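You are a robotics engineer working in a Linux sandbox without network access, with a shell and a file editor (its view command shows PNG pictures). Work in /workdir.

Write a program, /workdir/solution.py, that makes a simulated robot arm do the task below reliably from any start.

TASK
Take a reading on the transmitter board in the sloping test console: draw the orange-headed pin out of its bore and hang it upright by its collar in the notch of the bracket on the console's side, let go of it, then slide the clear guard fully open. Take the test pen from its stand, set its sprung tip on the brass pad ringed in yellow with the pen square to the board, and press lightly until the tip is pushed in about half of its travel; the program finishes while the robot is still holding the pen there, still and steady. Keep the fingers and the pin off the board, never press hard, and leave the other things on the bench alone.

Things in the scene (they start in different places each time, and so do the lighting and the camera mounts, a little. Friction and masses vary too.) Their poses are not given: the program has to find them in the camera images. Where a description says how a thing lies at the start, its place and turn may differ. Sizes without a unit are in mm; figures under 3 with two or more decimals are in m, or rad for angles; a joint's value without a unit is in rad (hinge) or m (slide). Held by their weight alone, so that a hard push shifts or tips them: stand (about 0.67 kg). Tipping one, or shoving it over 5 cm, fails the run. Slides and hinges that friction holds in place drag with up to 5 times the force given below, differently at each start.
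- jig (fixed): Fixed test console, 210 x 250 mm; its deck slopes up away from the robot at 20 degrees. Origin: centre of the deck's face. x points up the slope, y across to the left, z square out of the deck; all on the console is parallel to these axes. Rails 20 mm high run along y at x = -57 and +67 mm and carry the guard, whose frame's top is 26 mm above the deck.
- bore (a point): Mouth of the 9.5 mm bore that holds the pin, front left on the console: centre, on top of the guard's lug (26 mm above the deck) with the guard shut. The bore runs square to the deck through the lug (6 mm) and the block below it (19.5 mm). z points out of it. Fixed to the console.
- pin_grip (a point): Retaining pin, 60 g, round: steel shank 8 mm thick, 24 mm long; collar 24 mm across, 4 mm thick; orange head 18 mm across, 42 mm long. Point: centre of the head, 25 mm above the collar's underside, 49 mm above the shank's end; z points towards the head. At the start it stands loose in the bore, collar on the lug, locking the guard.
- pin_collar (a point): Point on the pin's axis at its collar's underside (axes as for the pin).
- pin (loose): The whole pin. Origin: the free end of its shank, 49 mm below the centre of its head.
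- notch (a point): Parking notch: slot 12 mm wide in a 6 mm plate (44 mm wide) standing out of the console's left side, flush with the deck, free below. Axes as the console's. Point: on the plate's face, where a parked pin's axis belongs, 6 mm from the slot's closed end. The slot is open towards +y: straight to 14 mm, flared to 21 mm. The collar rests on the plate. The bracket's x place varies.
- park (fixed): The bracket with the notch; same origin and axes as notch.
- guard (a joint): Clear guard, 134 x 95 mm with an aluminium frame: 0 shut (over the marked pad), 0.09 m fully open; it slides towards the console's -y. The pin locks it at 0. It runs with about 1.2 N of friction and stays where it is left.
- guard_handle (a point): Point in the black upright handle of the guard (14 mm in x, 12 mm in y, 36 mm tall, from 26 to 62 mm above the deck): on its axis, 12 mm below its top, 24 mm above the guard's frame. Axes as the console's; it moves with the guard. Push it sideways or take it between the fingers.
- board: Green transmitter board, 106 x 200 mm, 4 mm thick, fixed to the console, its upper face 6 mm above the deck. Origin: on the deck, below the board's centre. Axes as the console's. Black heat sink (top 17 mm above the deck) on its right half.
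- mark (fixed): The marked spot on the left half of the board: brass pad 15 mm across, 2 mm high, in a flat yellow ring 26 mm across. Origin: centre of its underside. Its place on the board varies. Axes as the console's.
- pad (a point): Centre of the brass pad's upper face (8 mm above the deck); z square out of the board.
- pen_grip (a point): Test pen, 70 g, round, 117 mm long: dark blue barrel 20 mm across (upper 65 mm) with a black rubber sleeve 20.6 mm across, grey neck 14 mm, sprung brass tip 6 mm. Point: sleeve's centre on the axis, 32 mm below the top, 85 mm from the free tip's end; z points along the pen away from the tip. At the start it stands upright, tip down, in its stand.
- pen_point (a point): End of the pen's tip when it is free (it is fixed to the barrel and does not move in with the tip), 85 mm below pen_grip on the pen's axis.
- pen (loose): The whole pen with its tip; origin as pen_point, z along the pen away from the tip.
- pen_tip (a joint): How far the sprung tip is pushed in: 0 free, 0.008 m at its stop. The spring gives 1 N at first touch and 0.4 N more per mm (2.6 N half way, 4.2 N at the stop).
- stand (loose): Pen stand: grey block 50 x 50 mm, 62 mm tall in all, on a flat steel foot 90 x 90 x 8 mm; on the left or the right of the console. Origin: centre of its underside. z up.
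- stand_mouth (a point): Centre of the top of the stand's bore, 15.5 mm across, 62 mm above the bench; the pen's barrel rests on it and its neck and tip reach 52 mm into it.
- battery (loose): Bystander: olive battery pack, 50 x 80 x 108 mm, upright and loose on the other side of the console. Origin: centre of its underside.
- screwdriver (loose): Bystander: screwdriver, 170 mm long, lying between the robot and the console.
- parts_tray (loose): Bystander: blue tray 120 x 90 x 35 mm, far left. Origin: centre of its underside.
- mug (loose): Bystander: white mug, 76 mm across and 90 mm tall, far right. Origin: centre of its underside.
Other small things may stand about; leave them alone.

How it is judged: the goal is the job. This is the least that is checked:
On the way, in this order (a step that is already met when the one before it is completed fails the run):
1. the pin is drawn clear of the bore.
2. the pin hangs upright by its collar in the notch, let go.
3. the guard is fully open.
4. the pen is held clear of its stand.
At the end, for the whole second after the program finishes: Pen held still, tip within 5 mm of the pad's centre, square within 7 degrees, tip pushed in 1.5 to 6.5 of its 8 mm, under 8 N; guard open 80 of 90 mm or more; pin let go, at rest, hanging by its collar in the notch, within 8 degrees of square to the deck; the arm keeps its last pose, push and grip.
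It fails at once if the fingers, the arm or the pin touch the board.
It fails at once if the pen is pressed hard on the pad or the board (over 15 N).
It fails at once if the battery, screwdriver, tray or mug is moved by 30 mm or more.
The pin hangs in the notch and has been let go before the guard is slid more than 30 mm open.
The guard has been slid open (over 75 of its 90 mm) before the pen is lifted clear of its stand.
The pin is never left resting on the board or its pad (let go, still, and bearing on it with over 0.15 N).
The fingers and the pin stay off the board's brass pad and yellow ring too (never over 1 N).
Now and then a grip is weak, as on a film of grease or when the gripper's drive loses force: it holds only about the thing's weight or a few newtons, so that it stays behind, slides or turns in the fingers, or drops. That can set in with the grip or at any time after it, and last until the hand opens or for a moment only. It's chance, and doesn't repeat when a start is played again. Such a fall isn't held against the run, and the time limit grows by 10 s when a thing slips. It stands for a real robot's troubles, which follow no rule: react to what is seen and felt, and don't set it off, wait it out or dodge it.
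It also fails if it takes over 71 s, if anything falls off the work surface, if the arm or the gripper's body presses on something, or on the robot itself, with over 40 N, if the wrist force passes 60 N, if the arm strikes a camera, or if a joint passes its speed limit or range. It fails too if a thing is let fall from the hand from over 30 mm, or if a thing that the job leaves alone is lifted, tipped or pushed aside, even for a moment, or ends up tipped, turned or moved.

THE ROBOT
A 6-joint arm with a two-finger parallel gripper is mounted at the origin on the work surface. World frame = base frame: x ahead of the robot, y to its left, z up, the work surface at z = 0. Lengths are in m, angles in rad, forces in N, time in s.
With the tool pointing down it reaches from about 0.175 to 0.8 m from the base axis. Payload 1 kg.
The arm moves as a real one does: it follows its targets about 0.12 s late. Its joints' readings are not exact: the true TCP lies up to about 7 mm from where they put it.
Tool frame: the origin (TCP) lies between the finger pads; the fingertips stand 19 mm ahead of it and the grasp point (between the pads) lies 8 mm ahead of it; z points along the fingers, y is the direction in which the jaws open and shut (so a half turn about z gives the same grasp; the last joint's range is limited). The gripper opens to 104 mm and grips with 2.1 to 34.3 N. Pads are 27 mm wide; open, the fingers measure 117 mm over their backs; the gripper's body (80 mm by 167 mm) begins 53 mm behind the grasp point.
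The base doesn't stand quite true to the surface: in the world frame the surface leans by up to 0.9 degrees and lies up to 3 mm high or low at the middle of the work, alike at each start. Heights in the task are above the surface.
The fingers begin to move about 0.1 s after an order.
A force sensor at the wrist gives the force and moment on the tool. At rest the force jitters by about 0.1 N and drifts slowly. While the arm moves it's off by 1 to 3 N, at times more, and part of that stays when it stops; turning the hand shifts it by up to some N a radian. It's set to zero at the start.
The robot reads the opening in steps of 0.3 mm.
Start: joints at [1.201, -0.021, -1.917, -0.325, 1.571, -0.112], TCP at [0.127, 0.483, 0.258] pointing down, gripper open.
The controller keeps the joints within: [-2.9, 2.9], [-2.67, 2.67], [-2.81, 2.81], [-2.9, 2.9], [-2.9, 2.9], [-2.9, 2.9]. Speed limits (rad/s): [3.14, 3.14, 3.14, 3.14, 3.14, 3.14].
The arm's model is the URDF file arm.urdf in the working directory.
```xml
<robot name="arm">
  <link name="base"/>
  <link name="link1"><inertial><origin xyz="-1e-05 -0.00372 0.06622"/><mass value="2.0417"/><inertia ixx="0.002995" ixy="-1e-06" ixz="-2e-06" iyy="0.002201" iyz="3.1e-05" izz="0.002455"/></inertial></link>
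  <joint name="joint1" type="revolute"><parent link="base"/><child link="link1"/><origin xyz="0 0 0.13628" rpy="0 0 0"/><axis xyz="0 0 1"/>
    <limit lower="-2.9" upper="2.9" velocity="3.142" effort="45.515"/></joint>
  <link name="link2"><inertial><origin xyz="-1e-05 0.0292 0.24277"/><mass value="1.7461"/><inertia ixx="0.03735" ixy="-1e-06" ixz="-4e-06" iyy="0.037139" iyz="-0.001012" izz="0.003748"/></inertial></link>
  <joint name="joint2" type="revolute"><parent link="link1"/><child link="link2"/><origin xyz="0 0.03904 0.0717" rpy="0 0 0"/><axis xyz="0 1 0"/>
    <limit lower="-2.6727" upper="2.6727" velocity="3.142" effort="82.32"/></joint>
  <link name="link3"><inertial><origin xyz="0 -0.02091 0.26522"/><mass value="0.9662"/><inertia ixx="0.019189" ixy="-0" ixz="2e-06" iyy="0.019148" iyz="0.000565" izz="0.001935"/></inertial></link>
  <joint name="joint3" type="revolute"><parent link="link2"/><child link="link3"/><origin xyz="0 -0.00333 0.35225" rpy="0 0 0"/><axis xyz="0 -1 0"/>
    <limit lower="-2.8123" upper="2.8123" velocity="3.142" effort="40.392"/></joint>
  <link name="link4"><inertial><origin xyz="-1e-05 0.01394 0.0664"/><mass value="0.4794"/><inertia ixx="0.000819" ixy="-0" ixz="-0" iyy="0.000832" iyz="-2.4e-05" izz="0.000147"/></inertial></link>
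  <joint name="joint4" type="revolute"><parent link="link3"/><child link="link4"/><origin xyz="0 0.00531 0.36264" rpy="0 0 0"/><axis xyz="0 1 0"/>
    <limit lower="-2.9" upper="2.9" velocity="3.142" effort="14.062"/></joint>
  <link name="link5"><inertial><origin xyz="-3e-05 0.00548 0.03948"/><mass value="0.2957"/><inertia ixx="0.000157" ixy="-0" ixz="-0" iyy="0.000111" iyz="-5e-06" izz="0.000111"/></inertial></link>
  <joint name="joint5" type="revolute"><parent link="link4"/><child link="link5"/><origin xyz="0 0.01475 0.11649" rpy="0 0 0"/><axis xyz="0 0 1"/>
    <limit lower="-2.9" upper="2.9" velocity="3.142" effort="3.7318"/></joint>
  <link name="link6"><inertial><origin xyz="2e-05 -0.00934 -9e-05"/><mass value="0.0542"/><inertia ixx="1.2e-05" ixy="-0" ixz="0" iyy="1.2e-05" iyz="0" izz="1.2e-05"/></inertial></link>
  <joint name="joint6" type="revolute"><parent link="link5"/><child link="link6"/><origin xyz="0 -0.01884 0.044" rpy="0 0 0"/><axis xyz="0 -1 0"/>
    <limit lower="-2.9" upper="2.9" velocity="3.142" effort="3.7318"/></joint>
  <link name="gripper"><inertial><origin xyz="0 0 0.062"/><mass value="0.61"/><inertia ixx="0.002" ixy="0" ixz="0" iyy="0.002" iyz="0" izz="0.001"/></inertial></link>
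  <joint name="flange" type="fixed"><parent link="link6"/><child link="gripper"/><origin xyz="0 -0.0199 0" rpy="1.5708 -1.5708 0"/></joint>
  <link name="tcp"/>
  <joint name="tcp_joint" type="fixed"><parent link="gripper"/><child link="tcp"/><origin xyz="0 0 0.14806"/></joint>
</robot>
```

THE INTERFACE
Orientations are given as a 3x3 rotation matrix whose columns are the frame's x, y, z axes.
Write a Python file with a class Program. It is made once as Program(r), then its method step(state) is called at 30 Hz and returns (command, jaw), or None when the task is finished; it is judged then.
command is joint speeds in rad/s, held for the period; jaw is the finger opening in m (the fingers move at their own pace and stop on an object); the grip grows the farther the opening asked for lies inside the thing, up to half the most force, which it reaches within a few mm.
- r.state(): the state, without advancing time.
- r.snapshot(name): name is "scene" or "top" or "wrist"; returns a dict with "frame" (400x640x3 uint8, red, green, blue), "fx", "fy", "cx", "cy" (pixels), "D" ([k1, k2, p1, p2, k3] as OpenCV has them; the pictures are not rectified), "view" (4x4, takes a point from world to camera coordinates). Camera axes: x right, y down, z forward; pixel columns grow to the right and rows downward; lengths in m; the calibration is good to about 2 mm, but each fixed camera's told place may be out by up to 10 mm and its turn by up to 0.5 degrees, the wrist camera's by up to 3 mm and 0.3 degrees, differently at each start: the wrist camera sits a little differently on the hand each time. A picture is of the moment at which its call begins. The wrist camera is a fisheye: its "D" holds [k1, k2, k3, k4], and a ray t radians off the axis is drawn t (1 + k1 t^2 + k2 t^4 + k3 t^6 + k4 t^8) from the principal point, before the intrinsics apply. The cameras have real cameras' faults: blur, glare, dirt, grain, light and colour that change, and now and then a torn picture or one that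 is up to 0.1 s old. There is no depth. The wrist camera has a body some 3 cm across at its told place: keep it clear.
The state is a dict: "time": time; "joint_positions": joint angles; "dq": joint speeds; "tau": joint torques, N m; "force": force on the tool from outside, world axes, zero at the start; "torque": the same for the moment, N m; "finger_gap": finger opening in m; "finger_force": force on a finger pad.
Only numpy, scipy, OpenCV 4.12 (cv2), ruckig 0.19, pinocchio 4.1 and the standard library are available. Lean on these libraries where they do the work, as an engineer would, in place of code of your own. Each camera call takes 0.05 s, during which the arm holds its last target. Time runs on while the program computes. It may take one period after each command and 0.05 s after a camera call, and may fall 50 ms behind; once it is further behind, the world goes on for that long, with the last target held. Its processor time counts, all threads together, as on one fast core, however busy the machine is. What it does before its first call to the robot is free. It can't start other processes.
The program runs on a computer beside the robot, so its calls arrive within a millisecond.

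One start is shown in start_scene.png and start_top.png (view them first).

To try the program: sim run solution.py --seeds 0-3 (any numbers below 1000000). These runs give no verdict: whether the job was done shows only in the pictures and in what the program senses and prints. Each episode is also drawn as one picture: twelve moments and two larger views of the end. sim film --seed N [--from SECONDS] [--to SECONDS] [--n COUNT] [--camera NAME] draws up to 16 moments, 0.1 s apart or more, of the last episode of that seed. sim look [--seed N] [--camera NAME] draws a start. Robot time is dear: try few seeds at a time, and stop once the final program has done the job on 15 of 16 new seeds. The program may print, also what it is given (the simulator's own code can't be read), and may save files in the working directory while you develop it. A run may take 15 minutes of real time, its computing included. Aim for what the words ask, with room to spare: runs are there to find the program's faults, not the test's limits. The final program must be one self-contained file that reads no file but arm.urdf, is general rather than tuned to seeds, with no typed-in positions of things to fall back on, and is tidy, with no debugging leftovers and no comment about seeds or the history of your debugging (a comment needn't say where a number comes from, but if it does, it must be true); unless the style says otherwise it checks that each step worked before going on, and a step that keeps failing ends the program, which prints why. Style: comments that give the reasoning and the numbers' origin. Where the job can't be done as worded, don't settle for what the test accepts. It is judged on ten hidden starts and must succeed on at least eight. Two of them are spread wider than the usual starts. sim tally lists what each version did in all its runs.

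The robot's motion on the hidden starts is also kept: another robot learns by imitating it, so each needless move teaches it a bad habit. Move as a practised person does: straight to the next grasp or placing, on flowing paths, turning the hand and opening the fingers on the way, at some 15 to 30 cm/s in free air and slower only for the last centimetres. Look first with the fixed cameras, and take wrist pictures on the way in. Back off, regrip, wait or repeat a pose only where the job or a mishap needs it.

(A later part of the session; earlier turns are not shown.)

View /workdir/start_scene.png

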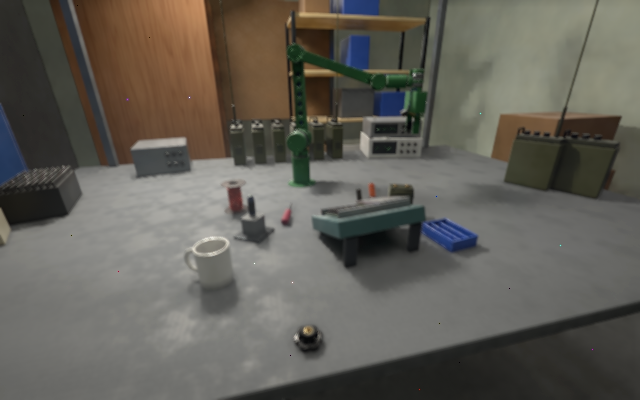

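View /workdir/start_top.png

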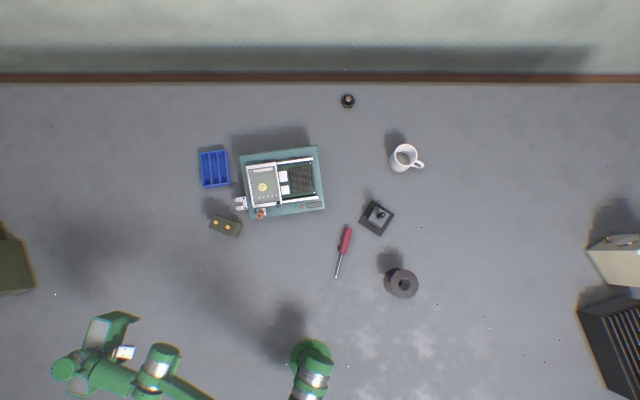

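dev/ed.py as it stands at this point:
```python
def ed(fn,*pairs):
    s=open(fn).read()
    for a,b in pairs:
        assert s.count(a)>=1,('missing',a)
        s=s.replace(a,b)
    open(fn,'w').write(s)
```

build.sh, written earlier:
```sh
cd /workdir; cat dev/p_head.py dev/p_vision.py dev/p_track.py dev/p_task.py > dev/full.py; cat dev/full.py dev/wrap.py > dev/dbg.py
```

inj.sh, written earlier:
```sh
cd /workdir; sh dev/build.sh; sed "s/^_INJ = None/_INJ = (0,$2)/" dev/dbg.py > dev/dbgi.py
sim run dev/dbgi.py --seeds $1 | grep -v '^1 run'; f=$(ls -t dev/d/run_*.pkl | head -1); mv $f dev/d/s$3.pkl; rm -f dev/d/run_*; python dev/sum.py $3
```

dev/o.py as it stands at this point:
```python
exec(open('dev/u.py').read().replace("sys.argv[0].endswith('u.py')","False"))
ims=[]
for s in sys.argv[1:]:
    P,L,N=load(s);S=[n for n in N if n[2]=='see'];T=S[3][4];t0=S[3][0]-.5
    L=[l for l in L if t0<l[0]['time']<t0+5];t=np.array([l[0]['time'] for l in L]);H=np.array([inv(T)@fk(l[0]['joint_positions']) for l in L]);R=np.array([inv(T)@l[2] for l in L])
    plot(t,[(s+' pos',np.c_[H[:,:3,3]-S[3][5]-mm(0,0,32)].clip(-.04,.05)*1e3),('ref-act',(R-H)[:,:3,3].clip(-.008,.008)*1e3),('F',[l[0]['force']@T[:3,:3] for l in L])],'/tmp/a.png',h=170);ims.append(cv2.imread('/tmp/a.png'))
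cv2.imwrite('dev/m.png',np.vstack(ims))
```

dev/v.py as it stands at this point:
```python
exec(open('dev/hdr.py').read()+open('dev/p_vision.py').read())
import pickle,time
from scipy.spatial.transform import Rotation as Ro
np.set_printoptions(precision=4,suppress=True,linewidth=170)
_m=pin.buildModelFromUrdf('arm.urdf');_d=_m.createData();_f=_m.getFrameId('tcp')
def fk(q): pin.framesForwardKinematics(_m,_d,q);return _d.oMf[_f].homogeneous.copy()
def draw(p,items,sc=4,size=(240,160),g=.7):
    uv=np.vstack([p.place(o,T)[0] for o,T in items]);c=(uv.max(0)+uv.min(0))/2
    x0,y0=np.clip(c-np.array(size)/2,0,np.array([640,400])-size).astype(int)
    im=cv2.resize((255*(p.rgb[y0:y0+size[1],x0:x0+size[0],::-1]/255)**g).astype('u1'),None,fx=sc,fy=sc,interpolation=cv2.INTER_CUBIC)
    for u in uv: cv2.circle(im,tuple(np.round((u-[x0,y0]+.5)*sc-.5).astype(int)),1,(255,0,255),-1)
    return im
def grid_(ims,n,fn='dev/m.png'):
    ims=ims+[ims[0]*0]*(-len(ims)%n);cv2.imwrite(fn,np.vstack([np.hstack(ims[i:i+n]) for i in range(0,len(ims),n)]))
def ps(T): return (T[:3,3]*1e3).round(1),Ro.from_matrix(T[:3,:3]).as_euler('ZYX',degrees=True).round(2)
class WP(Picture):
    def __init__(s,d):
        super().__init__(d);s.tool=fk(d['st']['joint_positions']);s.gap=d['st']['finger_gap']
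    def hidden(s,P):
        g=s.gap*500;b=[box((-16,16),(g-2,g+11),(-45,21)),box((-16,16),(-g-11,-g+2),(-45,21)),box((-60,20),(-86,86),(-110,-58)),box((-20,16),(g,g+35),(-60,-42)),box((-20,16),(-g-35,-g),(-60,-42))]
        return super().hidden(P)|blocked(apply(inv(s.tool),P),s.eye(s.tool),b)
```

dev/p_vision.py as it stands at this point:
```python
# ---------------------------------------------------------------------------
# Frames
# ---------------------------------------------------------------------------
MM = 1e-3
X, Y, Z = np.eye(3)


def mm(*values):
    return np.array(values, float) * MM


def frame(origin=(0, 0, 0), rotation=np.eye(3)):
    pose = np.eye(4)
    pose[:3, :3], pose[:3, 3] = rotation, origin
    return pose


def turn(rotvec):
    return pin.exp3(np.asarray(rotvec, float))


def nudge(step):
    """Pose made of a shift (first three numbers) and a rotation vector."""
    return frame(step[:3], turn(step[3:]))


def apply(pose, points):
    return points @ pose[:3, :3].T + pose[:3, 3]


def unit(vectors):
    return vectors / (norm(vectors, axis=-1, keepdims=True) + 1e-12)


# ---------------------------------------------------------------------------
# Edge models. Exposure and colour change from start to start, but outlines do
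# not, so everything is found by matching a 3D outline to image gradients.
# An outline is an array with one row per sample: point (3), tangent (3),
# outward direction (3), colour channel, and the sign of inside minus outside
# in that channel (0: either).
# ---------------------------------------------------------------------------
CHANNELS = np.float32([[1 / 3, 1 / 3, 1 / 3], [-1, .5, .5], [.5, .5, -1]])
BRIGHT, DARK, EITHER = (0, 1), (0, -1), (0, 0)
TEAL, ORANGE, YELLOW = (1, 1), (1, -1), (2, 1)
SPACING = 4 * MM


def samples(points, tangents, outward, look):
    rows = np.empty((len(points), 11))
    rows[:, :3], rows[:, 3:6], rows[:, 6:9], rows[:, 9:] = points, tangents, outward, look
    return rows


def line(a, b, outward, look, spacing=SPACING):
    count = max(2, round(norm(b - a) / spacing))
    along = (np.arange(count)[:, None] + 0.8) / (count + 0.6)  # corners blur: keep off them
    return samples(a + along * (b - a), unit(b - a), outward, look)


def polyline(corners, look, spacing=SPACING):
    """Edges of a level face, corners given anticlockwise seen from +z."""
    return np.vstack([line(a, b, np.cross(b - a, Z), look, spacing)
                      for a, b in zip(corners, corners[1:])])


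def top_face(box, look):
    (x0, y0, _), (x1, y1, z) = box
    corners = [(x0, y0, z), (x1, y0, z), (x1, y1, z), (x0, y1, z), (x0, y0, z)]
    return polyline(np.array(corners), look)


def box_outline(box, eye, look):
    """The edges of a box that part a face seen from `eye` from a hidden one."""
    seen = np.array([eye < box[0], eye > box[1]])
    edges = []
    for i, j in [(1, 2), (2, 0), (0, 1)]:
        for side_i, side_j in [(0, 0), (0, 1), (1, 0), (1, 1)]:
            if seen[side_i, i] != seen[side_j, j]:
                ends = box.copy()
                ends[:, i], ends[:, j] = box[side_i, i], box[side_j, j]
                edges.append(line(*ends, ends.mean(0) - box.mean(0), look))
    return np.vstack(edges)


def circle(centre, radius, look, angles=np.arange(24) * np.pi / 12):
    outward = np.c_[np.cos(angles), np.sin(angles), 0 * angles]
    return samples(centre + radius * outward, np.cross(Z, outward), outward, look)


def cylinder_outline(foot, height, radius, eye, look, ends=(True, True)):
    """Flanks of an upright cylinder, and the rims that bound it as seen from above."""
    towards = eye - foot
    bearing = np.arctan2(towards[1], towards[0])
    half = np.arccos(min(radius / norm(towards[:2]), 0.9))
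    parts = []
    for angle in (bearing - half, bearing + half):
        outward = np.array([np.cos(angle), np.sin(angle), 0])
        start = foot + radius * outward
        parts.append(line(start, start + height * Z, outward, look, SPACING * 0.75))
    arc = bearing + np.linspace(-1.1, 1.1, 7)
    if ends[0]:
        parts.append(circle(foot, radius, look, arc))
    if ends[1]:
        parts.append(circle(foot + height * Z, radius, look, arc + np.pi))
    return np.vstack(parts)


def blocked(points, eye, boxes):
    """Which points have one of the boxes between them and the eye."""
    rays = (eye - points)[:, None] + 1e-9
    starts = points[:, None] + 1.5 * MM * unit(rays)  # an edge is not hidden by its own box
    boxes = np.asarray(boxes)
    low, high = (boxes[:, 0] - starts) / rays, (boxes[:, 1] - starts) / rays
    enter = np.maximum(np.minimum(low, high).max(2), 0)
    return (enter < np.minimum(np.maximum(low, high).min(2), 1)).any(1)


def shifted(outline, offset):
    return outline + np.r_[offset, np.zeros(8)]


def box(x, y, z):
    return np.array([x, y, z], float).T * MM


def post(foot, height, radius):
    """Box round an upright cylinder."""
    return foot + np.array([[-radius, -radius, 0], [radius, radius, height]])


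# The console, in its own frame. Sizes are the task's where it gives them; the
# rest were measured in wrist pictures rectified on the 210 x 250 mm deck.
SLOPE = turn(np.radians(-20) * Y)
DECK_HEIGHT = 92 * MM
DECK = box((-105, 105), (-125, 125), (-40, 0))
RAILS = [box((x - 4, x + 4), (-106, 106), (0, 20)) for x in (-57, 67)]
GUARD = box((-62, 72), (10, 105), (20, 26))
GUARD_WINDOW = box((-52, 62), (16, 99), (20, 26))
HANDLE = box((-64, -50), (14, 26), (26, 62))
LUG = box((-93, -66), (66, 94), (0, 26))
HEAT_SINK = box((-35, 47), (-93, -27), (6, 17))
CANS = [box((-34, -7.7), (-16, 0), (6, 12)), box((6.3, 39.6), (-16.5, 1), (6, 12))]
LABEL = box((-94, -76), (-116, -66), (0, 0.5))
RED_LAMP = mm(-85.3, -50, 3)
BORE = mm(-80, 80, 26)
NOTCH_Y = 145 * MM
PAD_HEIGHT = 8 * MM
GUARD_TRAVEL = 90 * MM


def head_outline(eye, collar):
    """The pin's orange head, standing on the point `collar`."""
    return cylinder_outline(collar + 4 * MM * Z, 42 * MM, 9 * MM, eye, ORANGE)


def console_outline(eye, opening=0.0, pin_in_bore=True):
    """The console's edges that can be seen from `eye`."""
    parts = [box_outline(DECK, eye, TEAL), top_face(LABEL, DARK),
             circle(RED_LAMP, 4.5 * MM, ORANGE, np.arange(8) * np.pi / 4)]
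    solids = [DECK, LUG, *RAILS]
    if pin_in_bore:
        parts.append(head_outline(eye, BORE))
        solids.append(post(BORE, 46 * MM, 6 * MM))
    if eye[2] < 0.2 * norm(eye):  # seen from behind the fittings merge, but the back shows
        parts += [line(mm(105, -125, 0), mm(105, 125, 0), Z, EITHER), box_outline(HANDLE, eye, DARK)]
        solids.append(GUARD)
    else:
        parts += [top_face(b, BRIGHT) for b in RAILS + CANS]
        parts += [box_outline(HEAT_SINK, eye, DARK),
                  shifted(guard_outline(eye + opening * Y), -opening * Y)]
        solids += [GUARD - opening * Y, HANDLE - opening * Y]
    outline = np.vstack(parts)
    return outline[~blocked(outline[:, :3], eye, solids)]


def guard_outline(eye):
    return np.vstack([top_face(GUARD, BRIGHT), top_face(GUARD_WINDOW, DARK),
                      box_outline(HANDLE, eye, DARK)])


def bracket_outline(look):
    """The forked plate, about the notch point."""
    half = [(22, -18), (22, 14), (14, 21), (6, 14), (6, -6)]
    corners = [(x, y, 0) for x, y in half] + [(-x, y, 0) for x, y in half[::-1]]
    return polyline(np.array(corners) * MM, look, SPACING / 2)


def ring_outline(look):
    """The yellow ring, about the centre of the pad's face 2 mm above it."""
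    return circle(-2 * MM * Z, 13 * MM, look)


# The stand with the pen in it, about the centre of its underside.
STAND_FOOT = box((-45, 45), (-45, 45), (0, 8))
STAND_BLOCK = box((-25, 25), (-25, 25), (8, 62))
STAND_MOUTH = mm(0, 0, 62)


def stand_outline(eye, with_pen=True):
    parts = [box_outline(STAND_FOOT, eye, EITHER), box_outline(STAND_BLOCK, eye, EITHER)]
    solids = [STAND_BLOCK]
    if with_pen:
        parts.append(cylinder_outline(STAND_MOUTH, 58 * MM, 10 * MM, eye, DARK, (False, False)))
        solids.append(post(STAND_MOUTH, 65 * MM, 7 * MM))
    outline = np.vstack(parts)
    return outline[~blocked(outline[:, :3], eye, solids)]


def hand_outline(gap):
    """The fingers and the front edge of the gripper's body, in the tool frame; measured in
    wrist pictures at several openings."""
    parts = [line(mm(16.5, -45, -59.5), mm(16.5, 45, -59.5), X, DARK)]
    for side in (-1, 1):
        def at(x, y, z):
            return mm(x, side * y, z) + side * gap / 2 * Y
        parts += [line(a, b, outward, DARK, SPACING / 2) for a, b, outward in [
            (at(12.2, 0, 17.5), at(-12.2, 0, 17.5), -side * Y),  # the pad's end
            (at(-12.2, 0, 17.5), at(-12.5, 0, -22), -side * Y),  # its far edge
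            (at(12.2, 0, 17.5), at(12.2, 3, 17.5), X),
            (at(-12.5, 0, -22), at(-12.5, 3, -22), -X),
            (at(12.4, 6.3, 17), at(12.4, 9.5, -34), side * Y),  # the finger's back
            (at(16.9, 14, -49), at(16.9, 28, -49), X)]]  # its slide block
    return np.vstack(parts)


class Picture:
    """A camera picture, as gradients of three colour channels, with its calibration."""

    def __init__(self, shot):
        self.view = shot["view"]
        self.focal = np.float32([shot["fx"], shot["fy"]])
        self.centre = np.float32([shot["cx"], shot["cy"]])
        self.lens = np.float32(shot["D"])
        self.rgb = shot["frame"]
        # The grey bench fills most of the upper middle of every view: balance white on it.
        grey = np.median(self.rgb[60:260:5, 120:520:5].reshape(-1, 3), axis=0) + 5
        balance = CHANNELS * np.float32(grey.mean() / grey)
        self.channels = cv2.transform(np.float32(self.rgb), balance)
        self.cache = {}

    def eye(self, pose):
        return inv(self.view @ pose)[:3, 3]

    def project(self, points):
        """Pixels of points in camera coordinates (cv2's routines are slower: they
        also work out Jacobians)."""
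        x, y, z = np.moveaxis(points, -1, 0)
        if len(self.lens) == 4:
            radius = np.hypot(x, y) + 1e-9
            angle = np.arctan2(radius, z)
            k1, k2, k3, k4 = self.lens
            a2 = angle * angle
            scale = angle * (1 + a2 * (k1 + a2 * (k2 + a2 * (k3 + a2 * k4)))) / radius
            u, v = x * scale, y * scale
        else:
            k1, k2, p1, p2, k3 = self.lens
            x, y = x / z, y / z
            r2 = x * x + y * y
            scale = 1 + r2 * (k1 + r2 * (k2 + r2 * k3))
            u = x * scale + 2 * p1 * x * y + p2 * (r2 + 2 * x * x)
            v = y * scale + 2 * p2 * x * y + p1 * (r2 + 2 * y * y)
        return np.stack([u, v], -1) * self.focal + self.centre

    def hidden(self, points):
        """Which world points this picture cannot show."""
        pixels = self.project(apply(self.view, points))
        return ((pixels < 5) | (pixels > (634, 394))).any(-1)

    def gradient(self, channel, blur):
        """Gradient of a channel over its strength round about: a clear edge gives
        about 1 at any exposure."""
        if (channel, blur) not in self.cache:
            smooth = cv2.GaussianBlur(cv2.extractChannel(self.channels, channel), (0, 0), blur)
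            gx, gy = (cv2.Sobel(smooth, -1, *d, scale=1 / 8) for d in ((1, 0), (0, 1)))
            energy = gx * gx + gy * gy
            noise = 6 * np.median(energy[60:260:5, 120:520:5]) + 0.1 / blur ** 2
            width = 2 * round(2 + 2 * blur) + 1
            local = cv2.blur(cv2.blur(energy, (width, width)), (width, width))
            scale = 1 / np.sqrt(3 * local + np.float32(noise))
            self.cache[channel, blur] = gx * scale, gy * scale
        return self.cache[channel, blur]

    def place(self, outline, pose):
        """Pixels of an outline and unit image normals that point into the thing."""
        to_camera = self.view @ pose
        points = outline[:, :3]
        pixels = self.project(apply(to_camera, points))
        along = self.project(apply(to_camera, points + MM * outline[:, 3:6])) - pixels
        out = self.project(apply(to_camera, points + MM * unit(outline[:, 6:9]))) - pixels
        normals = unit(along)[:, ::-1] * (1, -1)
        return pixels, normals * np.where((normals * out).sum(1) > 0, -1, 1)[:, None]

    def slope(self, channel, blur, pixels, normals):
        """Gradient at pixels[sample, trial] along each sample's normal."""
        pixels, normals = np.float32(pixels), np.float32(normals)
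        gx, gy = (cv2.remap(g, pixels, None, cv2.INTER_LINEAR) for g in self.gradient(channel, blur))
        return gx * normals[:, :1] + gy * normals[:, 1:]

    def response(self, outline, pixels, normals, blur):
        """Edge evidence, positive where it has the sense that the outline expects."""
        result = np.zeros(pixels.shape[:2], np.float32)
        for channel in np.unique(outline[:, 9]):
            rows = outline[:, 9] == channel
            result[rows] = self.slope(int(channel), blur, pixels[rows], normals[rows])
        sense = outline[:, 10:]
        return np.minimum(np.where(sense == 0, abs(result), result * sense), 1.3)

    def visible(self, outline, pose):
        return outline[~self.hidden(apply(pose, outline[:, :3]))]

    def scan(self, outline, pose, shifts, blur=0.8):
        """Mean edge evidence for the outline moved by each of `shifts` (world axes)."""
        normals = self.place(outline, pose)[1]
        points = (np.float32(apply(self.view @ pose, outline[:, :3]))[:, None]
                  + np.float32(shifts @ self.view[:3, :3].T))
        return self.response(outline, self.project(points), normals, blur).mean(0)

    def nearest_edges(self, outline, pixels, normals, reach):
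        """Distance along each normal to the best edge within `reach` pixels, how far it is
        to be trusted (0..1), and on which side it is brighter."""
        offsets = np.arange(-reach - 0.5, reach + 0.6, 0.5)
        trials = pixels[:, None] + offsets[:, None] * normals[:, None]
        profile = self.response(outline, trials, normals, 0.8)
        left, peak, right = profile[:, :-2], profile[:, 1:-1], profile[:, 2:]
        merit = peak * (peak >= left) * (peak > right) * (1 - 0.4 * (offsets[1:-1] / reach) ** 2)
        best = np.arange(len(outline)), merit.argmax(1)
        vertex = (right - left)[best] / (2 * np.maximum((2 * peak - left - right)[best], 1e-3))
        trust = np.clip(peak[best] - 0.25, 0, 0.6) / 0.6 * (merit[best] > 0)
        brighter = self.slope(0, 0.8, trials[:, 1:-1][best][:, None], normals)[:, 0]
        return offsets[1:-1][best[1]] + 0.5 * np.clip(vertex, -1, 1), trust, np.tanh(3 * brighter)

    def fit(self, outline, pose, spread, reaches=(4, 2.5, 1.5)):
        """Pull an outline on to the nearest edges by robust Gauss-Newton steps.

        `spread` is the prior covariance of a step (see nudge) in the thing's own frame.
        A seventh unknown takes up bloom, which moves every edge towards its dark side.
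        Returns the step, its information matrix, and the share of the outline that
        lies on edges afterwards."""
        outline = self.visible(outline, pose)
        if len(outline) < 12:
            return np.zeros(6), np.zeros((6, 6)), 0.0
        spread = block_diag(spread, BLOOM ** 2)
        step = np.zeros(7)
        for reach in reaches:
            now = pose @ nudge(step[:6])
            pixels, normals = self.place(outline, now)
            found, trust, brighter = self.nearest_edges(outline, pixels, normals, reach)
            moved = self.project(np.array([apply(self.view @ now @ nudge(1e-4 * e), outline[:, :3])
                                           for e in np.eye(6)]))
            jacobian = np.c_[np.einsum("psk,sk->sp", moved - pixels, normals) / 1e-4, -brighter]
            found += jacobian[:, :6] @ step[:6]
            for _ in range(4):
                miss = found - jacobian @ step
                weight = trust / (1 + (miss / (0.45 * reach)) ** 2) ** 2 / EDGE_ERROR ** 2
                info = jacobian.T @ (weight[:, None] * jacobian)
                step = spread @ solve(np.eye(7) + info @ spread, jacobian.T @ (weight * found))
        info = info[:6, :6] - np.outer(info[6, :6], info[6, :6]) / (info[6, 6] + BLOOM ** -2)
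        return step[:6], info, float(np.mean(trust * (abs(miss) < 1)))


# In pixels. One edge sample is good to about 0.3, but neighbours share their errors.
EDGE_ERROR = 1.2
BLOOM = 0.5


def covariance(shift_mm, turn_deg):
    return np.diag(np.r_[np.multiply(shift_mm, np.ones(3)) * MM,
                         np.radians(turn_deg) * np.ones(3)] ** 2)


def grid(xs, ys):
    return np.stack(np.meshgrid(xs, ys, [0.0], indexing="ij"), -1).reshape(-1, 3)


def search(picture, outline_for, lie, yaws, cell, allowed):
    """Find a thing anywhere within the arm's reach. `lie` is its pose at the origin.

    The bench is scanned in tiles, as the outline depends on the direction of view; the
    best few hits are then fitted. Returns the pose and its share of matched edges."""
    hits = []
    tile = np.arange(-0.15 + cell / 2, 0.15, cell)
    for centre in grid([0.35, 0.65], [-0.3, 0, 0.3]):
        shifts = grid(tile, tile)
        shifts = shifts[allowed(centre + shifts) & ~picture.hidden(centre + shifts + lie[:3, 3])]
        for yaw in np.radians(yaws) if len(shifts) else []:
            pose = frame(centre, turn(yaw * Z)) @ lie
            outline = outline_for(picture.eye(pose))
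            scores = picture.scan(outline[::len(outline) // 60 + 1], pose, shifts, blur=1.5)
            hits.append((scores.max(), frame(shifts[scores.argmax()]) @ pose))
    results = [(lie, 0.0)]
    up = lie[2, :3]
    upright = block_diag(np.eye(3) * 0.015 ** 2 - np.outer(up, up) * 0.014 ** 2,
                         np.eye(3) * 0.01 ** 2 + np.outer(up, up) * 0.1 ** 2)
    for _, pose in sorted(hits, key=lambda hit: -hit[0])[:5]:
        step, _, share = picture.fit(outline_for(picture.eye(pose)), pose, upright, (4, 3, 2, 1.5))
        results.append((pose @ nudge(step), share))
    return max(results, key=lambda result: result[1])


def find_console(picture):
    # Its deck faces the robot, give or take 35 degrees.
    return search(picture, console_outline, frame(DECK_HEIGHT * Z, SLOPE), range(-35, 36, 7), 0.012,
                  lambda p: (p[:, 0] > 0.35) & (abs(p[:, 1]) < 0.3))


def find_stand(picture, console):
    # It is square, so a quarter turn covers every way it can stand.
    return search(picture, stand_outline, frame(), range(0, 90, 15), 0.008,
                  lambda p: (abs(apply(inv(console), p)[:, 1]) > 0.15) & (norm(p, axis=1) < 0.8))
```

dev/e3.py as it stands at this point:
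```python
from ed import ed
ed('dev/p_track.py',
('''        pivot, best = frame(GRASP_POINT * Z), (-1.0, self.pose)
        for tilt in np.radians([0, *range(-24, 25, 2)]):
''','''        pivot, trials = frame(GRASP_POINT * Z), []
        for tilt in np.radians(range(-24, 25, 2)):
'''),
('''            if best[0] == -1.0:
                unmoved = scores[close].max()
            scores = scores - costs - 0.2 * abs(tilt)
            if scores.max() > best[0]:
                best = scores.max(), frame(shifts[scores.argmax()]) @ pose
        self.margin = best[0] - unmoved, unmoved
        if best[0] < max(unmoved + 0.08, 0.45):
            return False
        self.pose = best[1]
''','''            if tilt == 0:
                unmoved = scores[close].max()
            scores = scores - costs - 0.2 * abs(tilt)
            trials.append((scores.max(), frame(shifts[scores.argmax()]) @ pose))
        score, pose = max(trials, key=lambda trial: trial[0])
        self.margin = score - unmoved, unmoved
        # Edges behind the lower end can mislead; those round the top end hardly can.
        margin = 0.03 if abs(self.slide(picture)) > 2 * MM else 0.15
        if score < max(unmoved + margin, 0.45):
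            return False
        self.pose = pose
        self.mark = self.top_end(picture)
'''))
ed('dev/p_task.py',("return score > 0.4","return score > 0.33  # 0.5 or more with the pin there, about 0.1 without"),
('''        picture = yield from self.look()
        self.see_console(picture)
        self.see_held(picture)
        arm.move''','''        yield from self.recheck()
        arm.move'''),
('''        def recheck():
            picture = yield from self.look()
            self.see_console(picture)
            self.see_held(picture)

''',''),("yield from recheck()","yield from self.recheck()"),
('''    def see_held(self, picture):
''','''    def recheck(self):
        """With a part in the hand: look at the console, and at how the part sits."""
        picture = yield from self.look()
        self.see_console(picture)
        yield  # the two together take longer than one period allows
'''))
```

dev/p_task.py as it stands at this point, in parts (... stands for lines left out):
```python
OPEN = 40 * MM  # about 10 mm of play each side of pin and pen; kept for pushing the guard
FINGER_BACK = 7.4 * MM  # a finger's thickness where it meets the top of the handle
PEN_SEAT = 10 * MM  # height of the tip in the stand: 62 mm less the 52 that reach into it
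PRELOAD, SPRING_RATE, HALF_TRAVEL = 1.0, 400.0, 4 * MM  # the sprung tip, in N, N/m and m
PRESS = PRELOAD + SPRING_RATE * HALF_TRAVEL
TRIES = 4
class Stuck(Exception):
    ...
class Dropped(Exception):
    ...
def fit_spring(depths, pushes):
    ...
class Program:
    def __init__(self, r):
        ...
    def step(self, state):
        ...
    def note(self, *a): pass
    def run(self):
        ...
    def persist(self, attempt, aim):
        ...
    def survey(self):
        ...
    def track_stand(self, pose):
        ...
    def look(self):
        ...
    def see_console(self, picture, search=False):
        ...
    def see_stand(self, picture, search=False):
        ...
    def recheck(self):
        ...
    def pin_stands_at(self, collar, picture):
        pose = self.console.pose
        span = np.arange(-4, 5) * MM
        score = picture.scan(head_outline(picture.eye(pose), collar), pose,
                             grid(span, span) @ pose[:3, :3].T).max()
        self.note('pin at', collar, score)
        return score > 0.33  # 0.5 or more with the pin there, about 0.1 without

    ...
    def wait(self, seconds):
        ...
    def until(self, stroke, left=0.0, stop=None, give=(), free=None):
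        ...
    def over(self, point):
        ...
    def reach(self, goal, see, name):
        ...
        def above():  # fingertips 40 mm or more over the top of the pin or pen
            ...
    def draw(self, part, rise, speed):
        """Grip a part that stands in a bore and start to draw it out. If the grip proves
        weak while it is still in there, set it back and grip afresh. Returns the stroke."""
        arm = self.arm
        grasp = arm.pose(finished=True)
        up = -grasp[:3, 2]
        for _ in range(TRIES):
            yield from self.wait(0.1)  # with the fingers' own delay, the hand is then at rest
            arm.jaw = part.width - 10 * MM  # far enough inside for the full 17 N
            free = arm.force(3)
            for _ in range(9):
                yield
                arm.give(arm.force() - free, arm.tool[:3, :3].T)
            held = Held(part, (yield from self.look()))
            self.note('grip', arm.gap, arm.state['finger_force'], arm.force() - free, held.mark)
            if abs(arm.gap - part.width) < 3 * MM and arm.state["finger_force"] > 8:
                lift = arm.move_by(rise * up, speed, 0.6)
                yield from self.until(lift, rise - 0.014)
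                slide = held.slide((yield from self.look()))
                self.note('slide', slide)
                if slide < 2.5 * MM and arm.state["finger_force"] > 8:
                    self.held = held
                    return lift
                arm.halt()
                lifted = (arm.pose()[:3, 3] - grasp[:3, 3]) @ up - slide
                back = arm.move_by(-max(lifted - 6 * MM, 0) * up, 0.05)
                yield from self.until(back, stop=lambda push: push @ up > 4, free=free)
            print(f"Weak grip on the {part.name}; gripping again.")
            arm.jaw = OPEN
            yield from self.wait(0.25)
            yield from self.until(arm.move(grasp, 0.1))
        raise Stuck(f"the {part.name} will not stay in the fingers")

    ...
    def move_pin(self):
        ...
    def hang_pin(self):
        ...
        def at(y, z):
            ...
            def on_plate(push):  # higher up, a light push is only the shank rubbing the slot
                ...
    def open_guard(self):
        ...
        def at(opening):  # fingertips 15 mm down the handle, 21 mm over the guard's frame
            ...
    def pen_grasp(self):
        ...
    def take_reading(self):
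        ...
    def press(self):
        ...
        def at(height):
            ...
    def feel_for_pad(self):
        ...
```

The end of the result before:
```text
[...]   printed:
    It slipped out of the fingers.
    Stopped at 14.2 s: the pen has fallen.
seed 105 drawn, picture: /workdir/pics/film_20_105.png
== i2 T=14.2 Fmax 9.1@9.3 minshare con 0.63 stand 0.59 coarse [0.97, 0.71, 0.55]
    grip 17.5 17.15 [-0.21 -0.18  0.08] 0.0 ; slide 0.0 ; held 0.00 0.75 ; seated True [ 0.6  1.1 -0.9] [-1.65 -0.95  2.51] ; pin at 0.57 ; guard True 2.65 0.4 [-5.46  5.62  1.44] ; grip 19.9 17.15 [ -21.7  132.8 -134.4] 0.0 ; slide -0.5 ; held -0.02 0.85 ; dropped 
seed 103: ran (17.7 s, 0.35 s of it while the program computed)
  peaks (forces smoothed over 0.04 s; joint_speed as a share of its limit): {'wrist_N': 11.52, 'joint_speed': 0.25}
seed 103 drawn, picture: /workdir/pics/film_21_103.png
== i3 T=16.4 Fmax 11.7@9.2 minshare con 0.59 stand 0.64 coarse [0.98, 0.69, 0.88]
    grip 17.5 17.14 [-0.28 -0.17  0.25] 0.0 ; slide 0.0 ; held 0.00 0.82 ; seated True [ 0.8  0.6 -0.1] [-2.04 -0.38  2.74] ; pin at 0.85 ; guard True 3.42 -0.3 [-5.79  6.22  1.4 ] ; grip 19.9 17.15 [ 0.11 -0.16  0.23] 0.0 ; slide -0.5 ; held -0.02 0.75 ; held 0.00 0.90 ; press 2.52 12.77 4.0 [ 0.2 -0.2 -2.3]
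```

```bash
cd /workdir; cat > dev/o.py <<'E'
exec(open('dev/u.py').read().replace("sys.argv[0].endswith('u.py')","False"))
P,L,N=load('i1');sheet(P)
for s,a,b in [('i1',4.1,4.9),('i3',13,16.4),('100',11.8,13.2)]:
  P,L,N=load(s);print([(round(l[0]['time'],2),round(l[0]['finger_gap']*1e3,1),round(l[0]['finger_force'],1)) for l in L if a<l[0]['time']<b][::1 if s!='i3' else 4])
E
python dev/o.py; sim film --seed 105 --from 13 --to 15 --n 8 --camera scene
```

View /workdir/dev/m.png

View /workdir/pics/film_20_105.png

```text
[(4.13, 17.5, 17.1), (4.17, 17.5, 17.1), (4.2, 17.5, 17.1), (4.28, 17.5, 17.1), (4.32, 17.5, 17.1), (4.35, 17.5, 17.1), (4.38, 17.5, 17.1), (4.42, 17.5, 17.1), (4.45, 17.5, 17.1), (4.48, 17.5, 17.1), (4.52, 17.5, 17.1), (4.55, 17.5, 17.1), (4.58, 17.5, 17.1), (4.62, 17.5, 17.1), (4.65, 17.5, 17.1), (4.68, 17.5, 17.1), (4.72, 18.0, 0.0), (4.75, 18.3, 0.0), (4.78, 18.6, 0.0), (4.82, 15.3, 0.0), (4.85, 11.6, 0.0), (4.88, 9.7, 0.0)]
[(13.03, 19.9, 17.2), (13.17, 19.9, 17.1), (13.3, 19.9, 17.2), (13.43, 19.9, 17.2), (13.57, 19.9, 17.1), (13.7, 19.9, 17.1), (13.83, 19.9, 17.2), (14.02, 19.9, 17.1), (14.15, 19.9, 17.2), (14.28, 19.9, 17.1), (14.42, 20.2, 7.3), (14.6, 20.4, 4.7), (14.73, 20.4, 4.7), (14.87, 20.4, 4.7), (15.0, 20.4, 4.7), (15.13, 20.4, 4.7), (15.27, 20.4, 4.7), (15.4, 20.4, 4.7), (15.53, 20.4, 4.7), (15.67, 20.4, 4.7), (15.8, 20.4, 4.7), (15.93, 20.4, 4.7), (16.07, 20.4, 4.7), (16.2, 20.4, 4.7), (16.33, 20.4, 4.7)]
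[(11.81, 40.1, 0.0), (11.84, 40.1, 0.0), (11.88, 40.1, 0.0), (11.91, 40.1, 0.0), (11.94, 40.1, 0.0), (11.97, 40.1, 0.0), (12.01, 40.1, 0.0), (12.04, 40.1, 0.0), (12.07, 40.1, 0.0), (12.11, 36.9, 0.0), (12.14, 30.4, 0.0), (12.18, 22.3, 0.0), (12.21, 19.9, 17.1), (12.24, 19.9, 17.1), (12.28, 19.9, 17.1), (12.36, 19.9, 17.1), (12.39, 19.9, 12.8), (12.43, 20.2, 5.3), (12.46, 20.4, 4.2), (12.49, 20.4, 3.9), (12.53, 20.4, 3.9), (12.56, 20.4, 3.8), (12.59, 20.4, 3.8), (12.62, 20.4, 3.8), (12.66, 20.4, 3.8), (12.69, 20.4, 3.8), (12.78, 20.2, 3.8), (12.81, 19.9, 3.8), (12.84, 19.6, 3.8), (12.88, 19.4, 3.9), (12.91, 19.4, 4.0), (12.94, 19.4, 3.8), (12.97, 19.6, 4.2), (13.01, 19.6, 3.2), (13.04, 19.6, 3.7), (13.07, 19.9, 3.8), (13.11, 19.9, 3.8), (13.14, 20.2, 3.8), (13.18, 20.2, 3.8)]
picture: /workdir/pics/part_0_105.png
```

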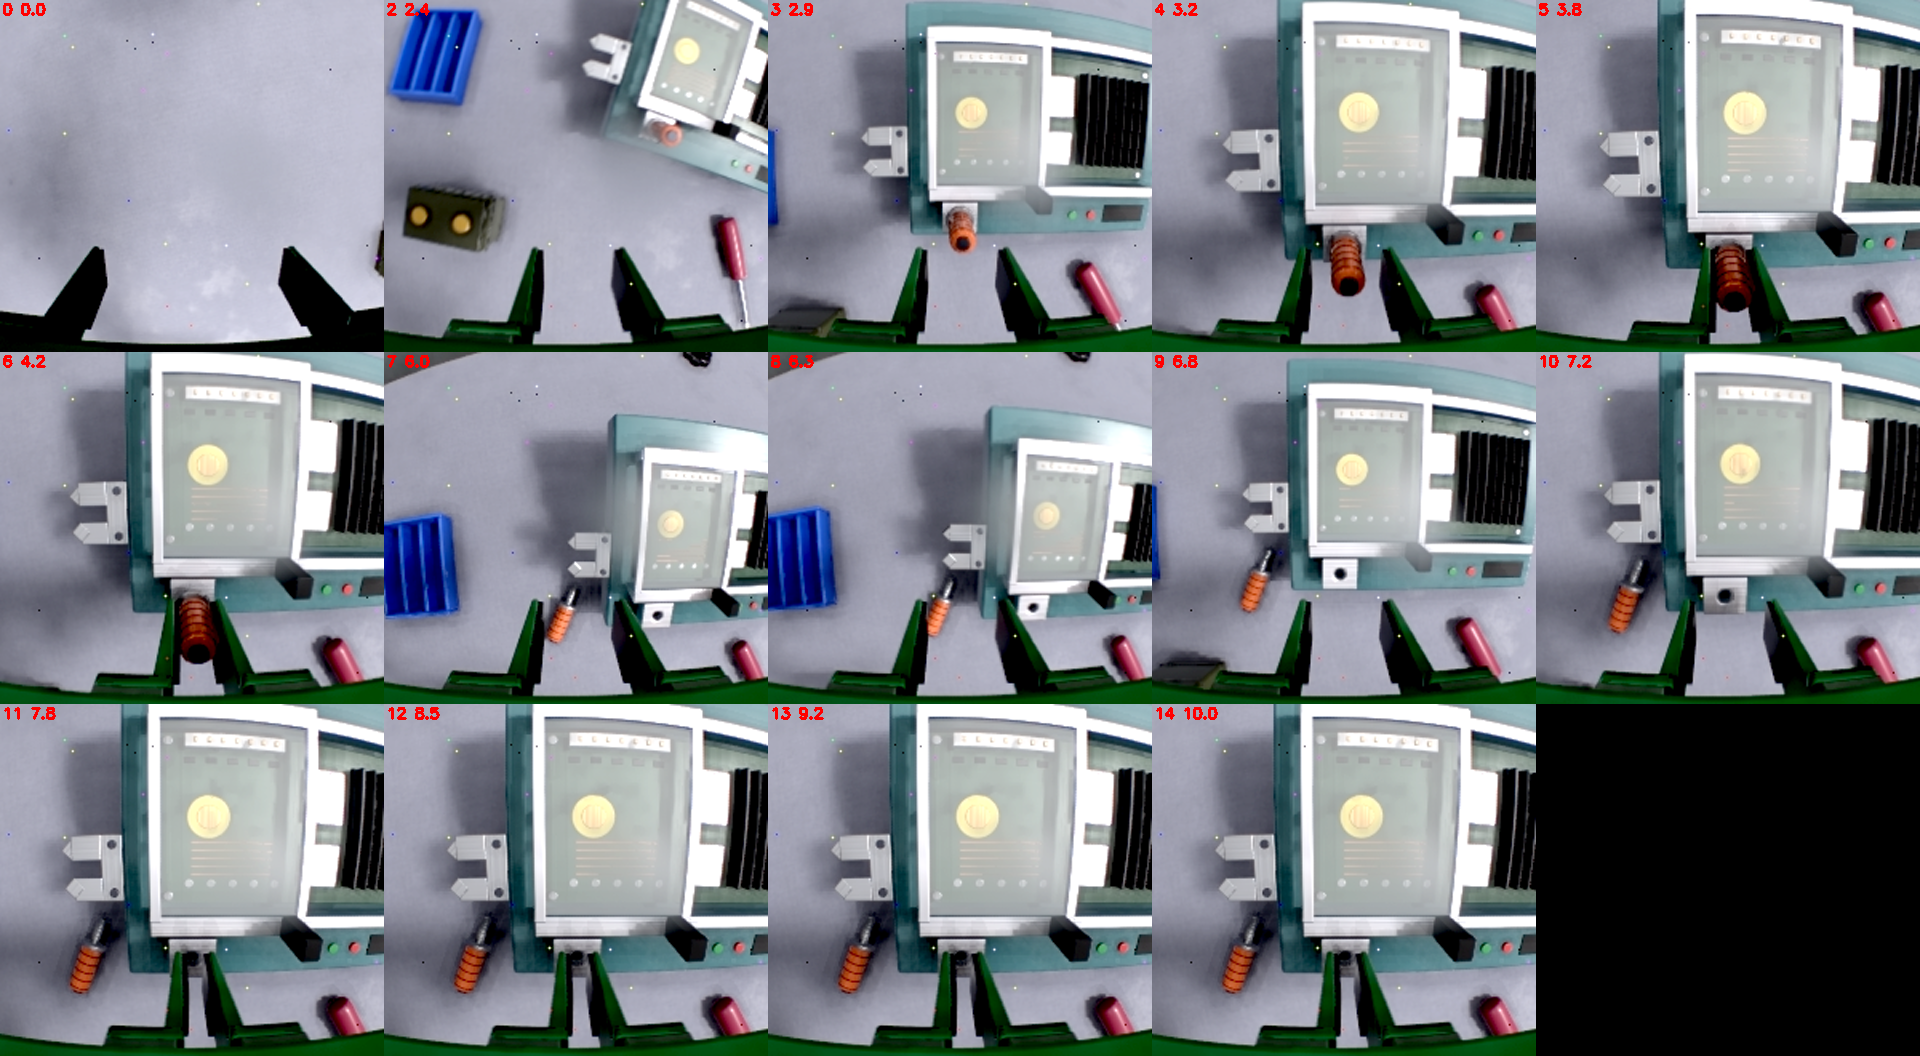

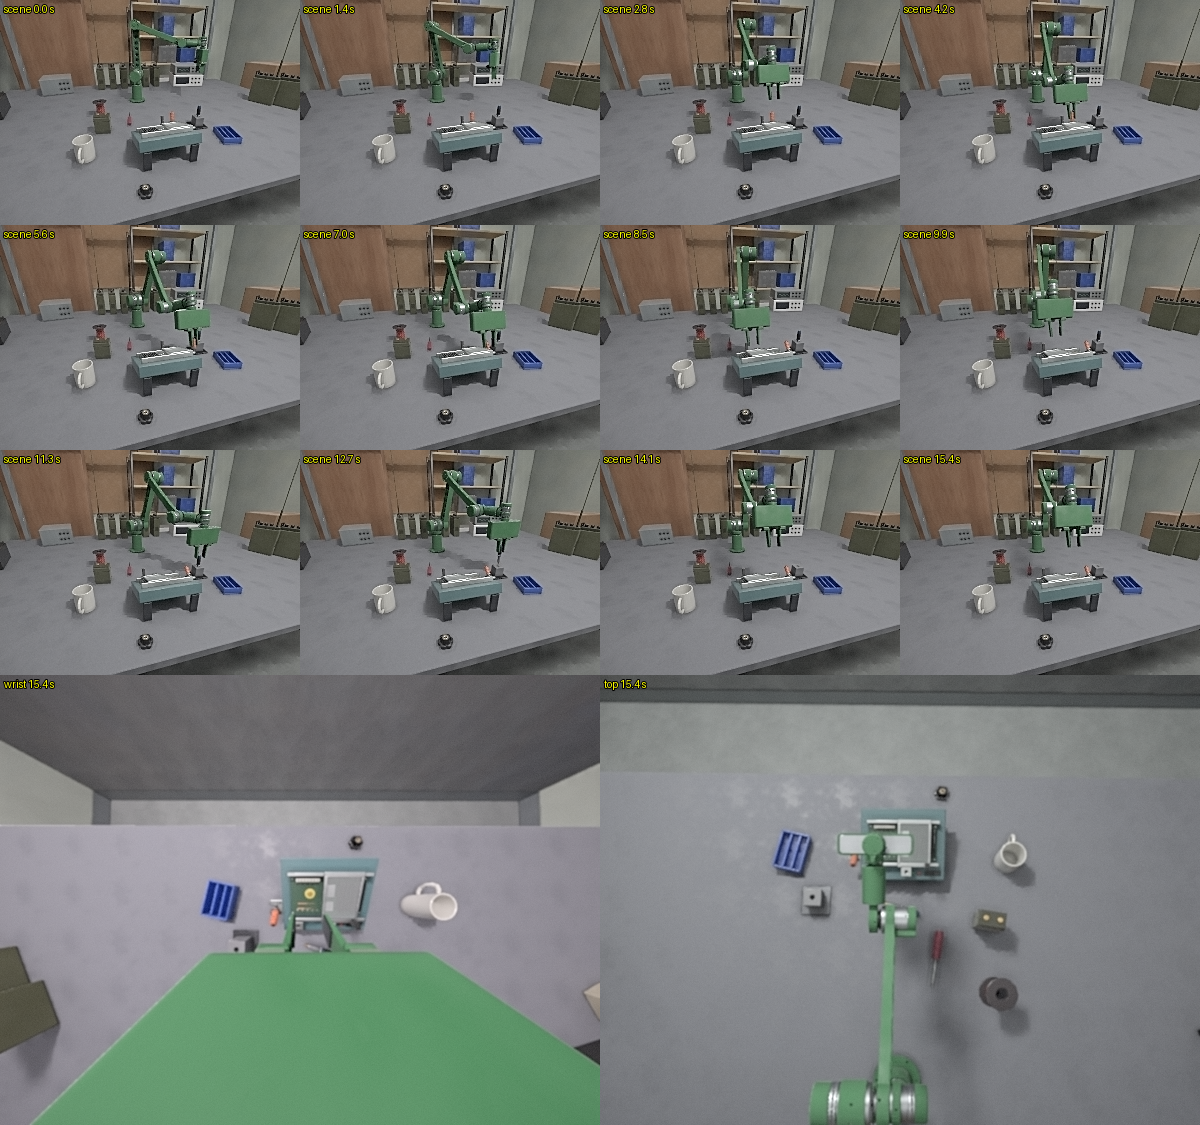

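```bash
cd /workdir; cat > dev/e5.py <<'E'
from ed import ed
ed('dev/p_vision.py',('''    def visible(self''','''    def redness(self, points):
        """Median excess of red over green and blue at world points, relative to brightness."""
        pixels = np.float32(self.project(apply(self.view, points)))[None]
        colours = cv2.remap(self.channels, pixels, None, cv2.INTER_LINEAR)[0]
        return np.median(-colours[:, 1] / (colours[:, 0] + 10))

    def visible(self'''))
ed('dev/p_task.py',
('''        self.note('pin at', collar, score)
        return score > 0.33  # 0.5 or more with the pin there, about 0.1 without''','''        redness = picture.redness(apply(pose, collar + np.arange(12, 36, 2)[:, None] * MM * Z))
        self.note('pin at', collar, score, redness)
        return score > 0.25 and redness > 0.05'''),
('''            if abs(arm.gap - part.width) < 3 * MM and arm.state["finger_force"] > 8:
                lift = arm.move_by(rise * up, speed, 0.6)
                yield from self.until(lift, rise - 0.014)
                slide = held.slide((yield from self.look()))
                self.note('slide', slide)
                if slide < 2.5 * MM and arm.state["finger_force"] > 8:
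''','''            if abs(arm.gap - part.width) > 3 * MM:
                raise Stuck(f"the fingers did not close on the {part.name}")
            if not weak():
                lift = arm.move_by(rise * up, speed, 0.6)
                yield from self.until(lift, rise - 0.014, weak)
                slide = held.slide((yield from self.look()))
                self.note('slide', slide)
                if slide < 2.5 * MM and not weak() and arm.strokes:
'''),
('''        up = -grasp[:3, 2]
''','''        up = -grasp[:3, 2]

        def weak(_push=None):
            return arm.state["finger_force"] < 8

'''))
E
python dev/e5.py; sh dev/build.sh
cat > dev/o.py <<'E'
exec(open('dev/u.py').read().replace("sys.argv[0].endswith('u.py')","False"))
for s in [13,0,6,11,14,100,101,102,103,104,105,106,107,'i1']:
    P,L,N=load(s);S=[n for n in N if n[2]=='see'];k=[n[1] for n in N if n[2]=='pin at'];k=k[0] if k else 9+(s==11)
    pr=Program(None);pr.note=lambda *a:print('   %.2f %5.2f'%a[2:],end='');pr.console=Track(S[3][4],0,0);p=wp(P[k]);print(s,end='');pr.pin_stands_at(S[3][5],p);pr.pin_stands_at(BORE,p);pr.pin_stands_at(BORE,wp(P[3+(s==11)]));print()
E
python dev/o.py;sh dev/inj.sh 104 "'pin',0.35,2,1.0" i1; sh dev/inj.sh 105 "'pen',0.6,2,1.0" i2;  sh dev/inj.sh 103 "'pen',1.5,999,0.62" i3
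```

```text
13   0.70  1.13   0.02 -1.03   0.78  1.05
0   0.85  0.60   0.08 -0.31   0.71  0.25
6   0.64  0.90   0.06 -0.73   0.73  0.68
11   0.52  0.82   0.11 -0.40   0.72  0.60
14   0.50  1.07   0.18 -0.26   0.84  0.91
100   0.58  0.90   0.03 -0.86   0.51  0.45
101   0.40  1.58   0.04 -0.86   0.76  1.11
102   0.48  0.84   0.09 -0.32   0.81  0.84
103   0.83  1.00   -0.01 -0.91   0.82  0.81
104   0.75  1.84   0.07 -0.89   0.80  1.25
105   0.89  0.82   0.07 -0.55   0.92  0.61
106   0.73  1.33   0.05 -0.62   0.76  1.07
107   0.45  1.39   0.08 -0.83   0.38  0.93
i1   0.19  0.04   0.28  0.01   0.80  1.22
seed 104: ran (18.2 s, 0.35 s of it while the program computed)
  peaks (forces smoothed over 0.04 s; joint_speed as a share of its limit): {'wrist_N': 10.22, 'joint_speed': 0.3}
  printed:
    The pin has moved in the fingers; allowing for it.
seed 104 drawn, picture: /workdir/pics/film_22_104.png
== i1 T=16.9 Fmax 10.0@9.4 minshare con 0.68 stand 0.54 coarse [0.98, 0.75, 0.59]
    grip 17.5 17.14 [-0.13  0.19  0.21] 0.5 ; slide 0.0 ; held 0.13 0.62 ; seated True [ 1.2 -0.  -2.2] [-2.62 -0.65  4.94] ; pin at 0.79 1.8042 ; guard True 6.25 -0.3 [0.08 9.42 1.43] ; grip 19.9 17.15 [-0.17 -0.25  0.54] 0.0 ; slide -0.5 ; held 0.00 0.74 ; held 0.08 0.66 ; press 2.29 14.04 3.7 [ 0.6  0.3 -3. ]
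seed 105: ran (17.75 s, 0.4 s of it while the program computed)
  peaks (forces smoothed over 0.04 s; joint_speed as a share of its limit): {'wrist_N': 9.51, 'joint_speed': 0.23}
  printed:
    The pen has moved in the fingers; allowing for it.
seed 105 drawn, picture: /workdir/pics/film_23_105.png
== i2 T=16.4 Fmax 9.0@9.3 minshare con 0.63 stand 0.59 coarse [0.97, 0.71, 0.55]
    grip 17.5 17.15 [-0.04  0.06  0.28] 0.0 ; slide 0.0 ; held -0.00 0.74 ; seated True [ 0.5  1.1 -0.9] [-1.22 -0.56  2.96] ; pin at 0.60 0.7080 ; guard True 2.62 0.5 [-5.63  5.39  1.29] ; grip 19.9 17.15 [162.3  59.6  77.5] 0.0 ; slide -0.5 ; held 0.08 0.73 ; held -0.02 0.75 ; press 2.53 16.01 3.7 [ 0.6  0.  -6.5]
seed 103: ran (18.14 s, 0.39 s of it while the program computed)
  peaks (forces smoothed over 0.04 s; joint_speed as a share of its limit): {'wrist_N': 11.45, 'joint_speed': 0.25}
seed 103 drawn, picture: /workdir/pics/film_24_103.png
== i3 T=16.8 Fmax 11.5@9.2 minshare con 0.59 stand 0.64 coarse [0.98, 0.69, 0.88]
    grip 17.5 17.14 [-0.24 -0.1   0.21] 0.0 ; slide 0.0 ; held 0.00 0.83 ; seated True [ 0.8  0.7 -0.2] [-1.97 -1.16  2.81] ; pin at 0.85 0.9021 ; guard True 4.10 -0.3 [-5.31  6.38  0.91] ; grip 19.9 17.15 [-0.16  0.27  0.42] 0.0 ; slide -0.5 ; held -0.02 0.76 ; held 0.00 0.91 ; press 2.14 10.16 3.9 [ 0.3 -0.  -5.9]
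```

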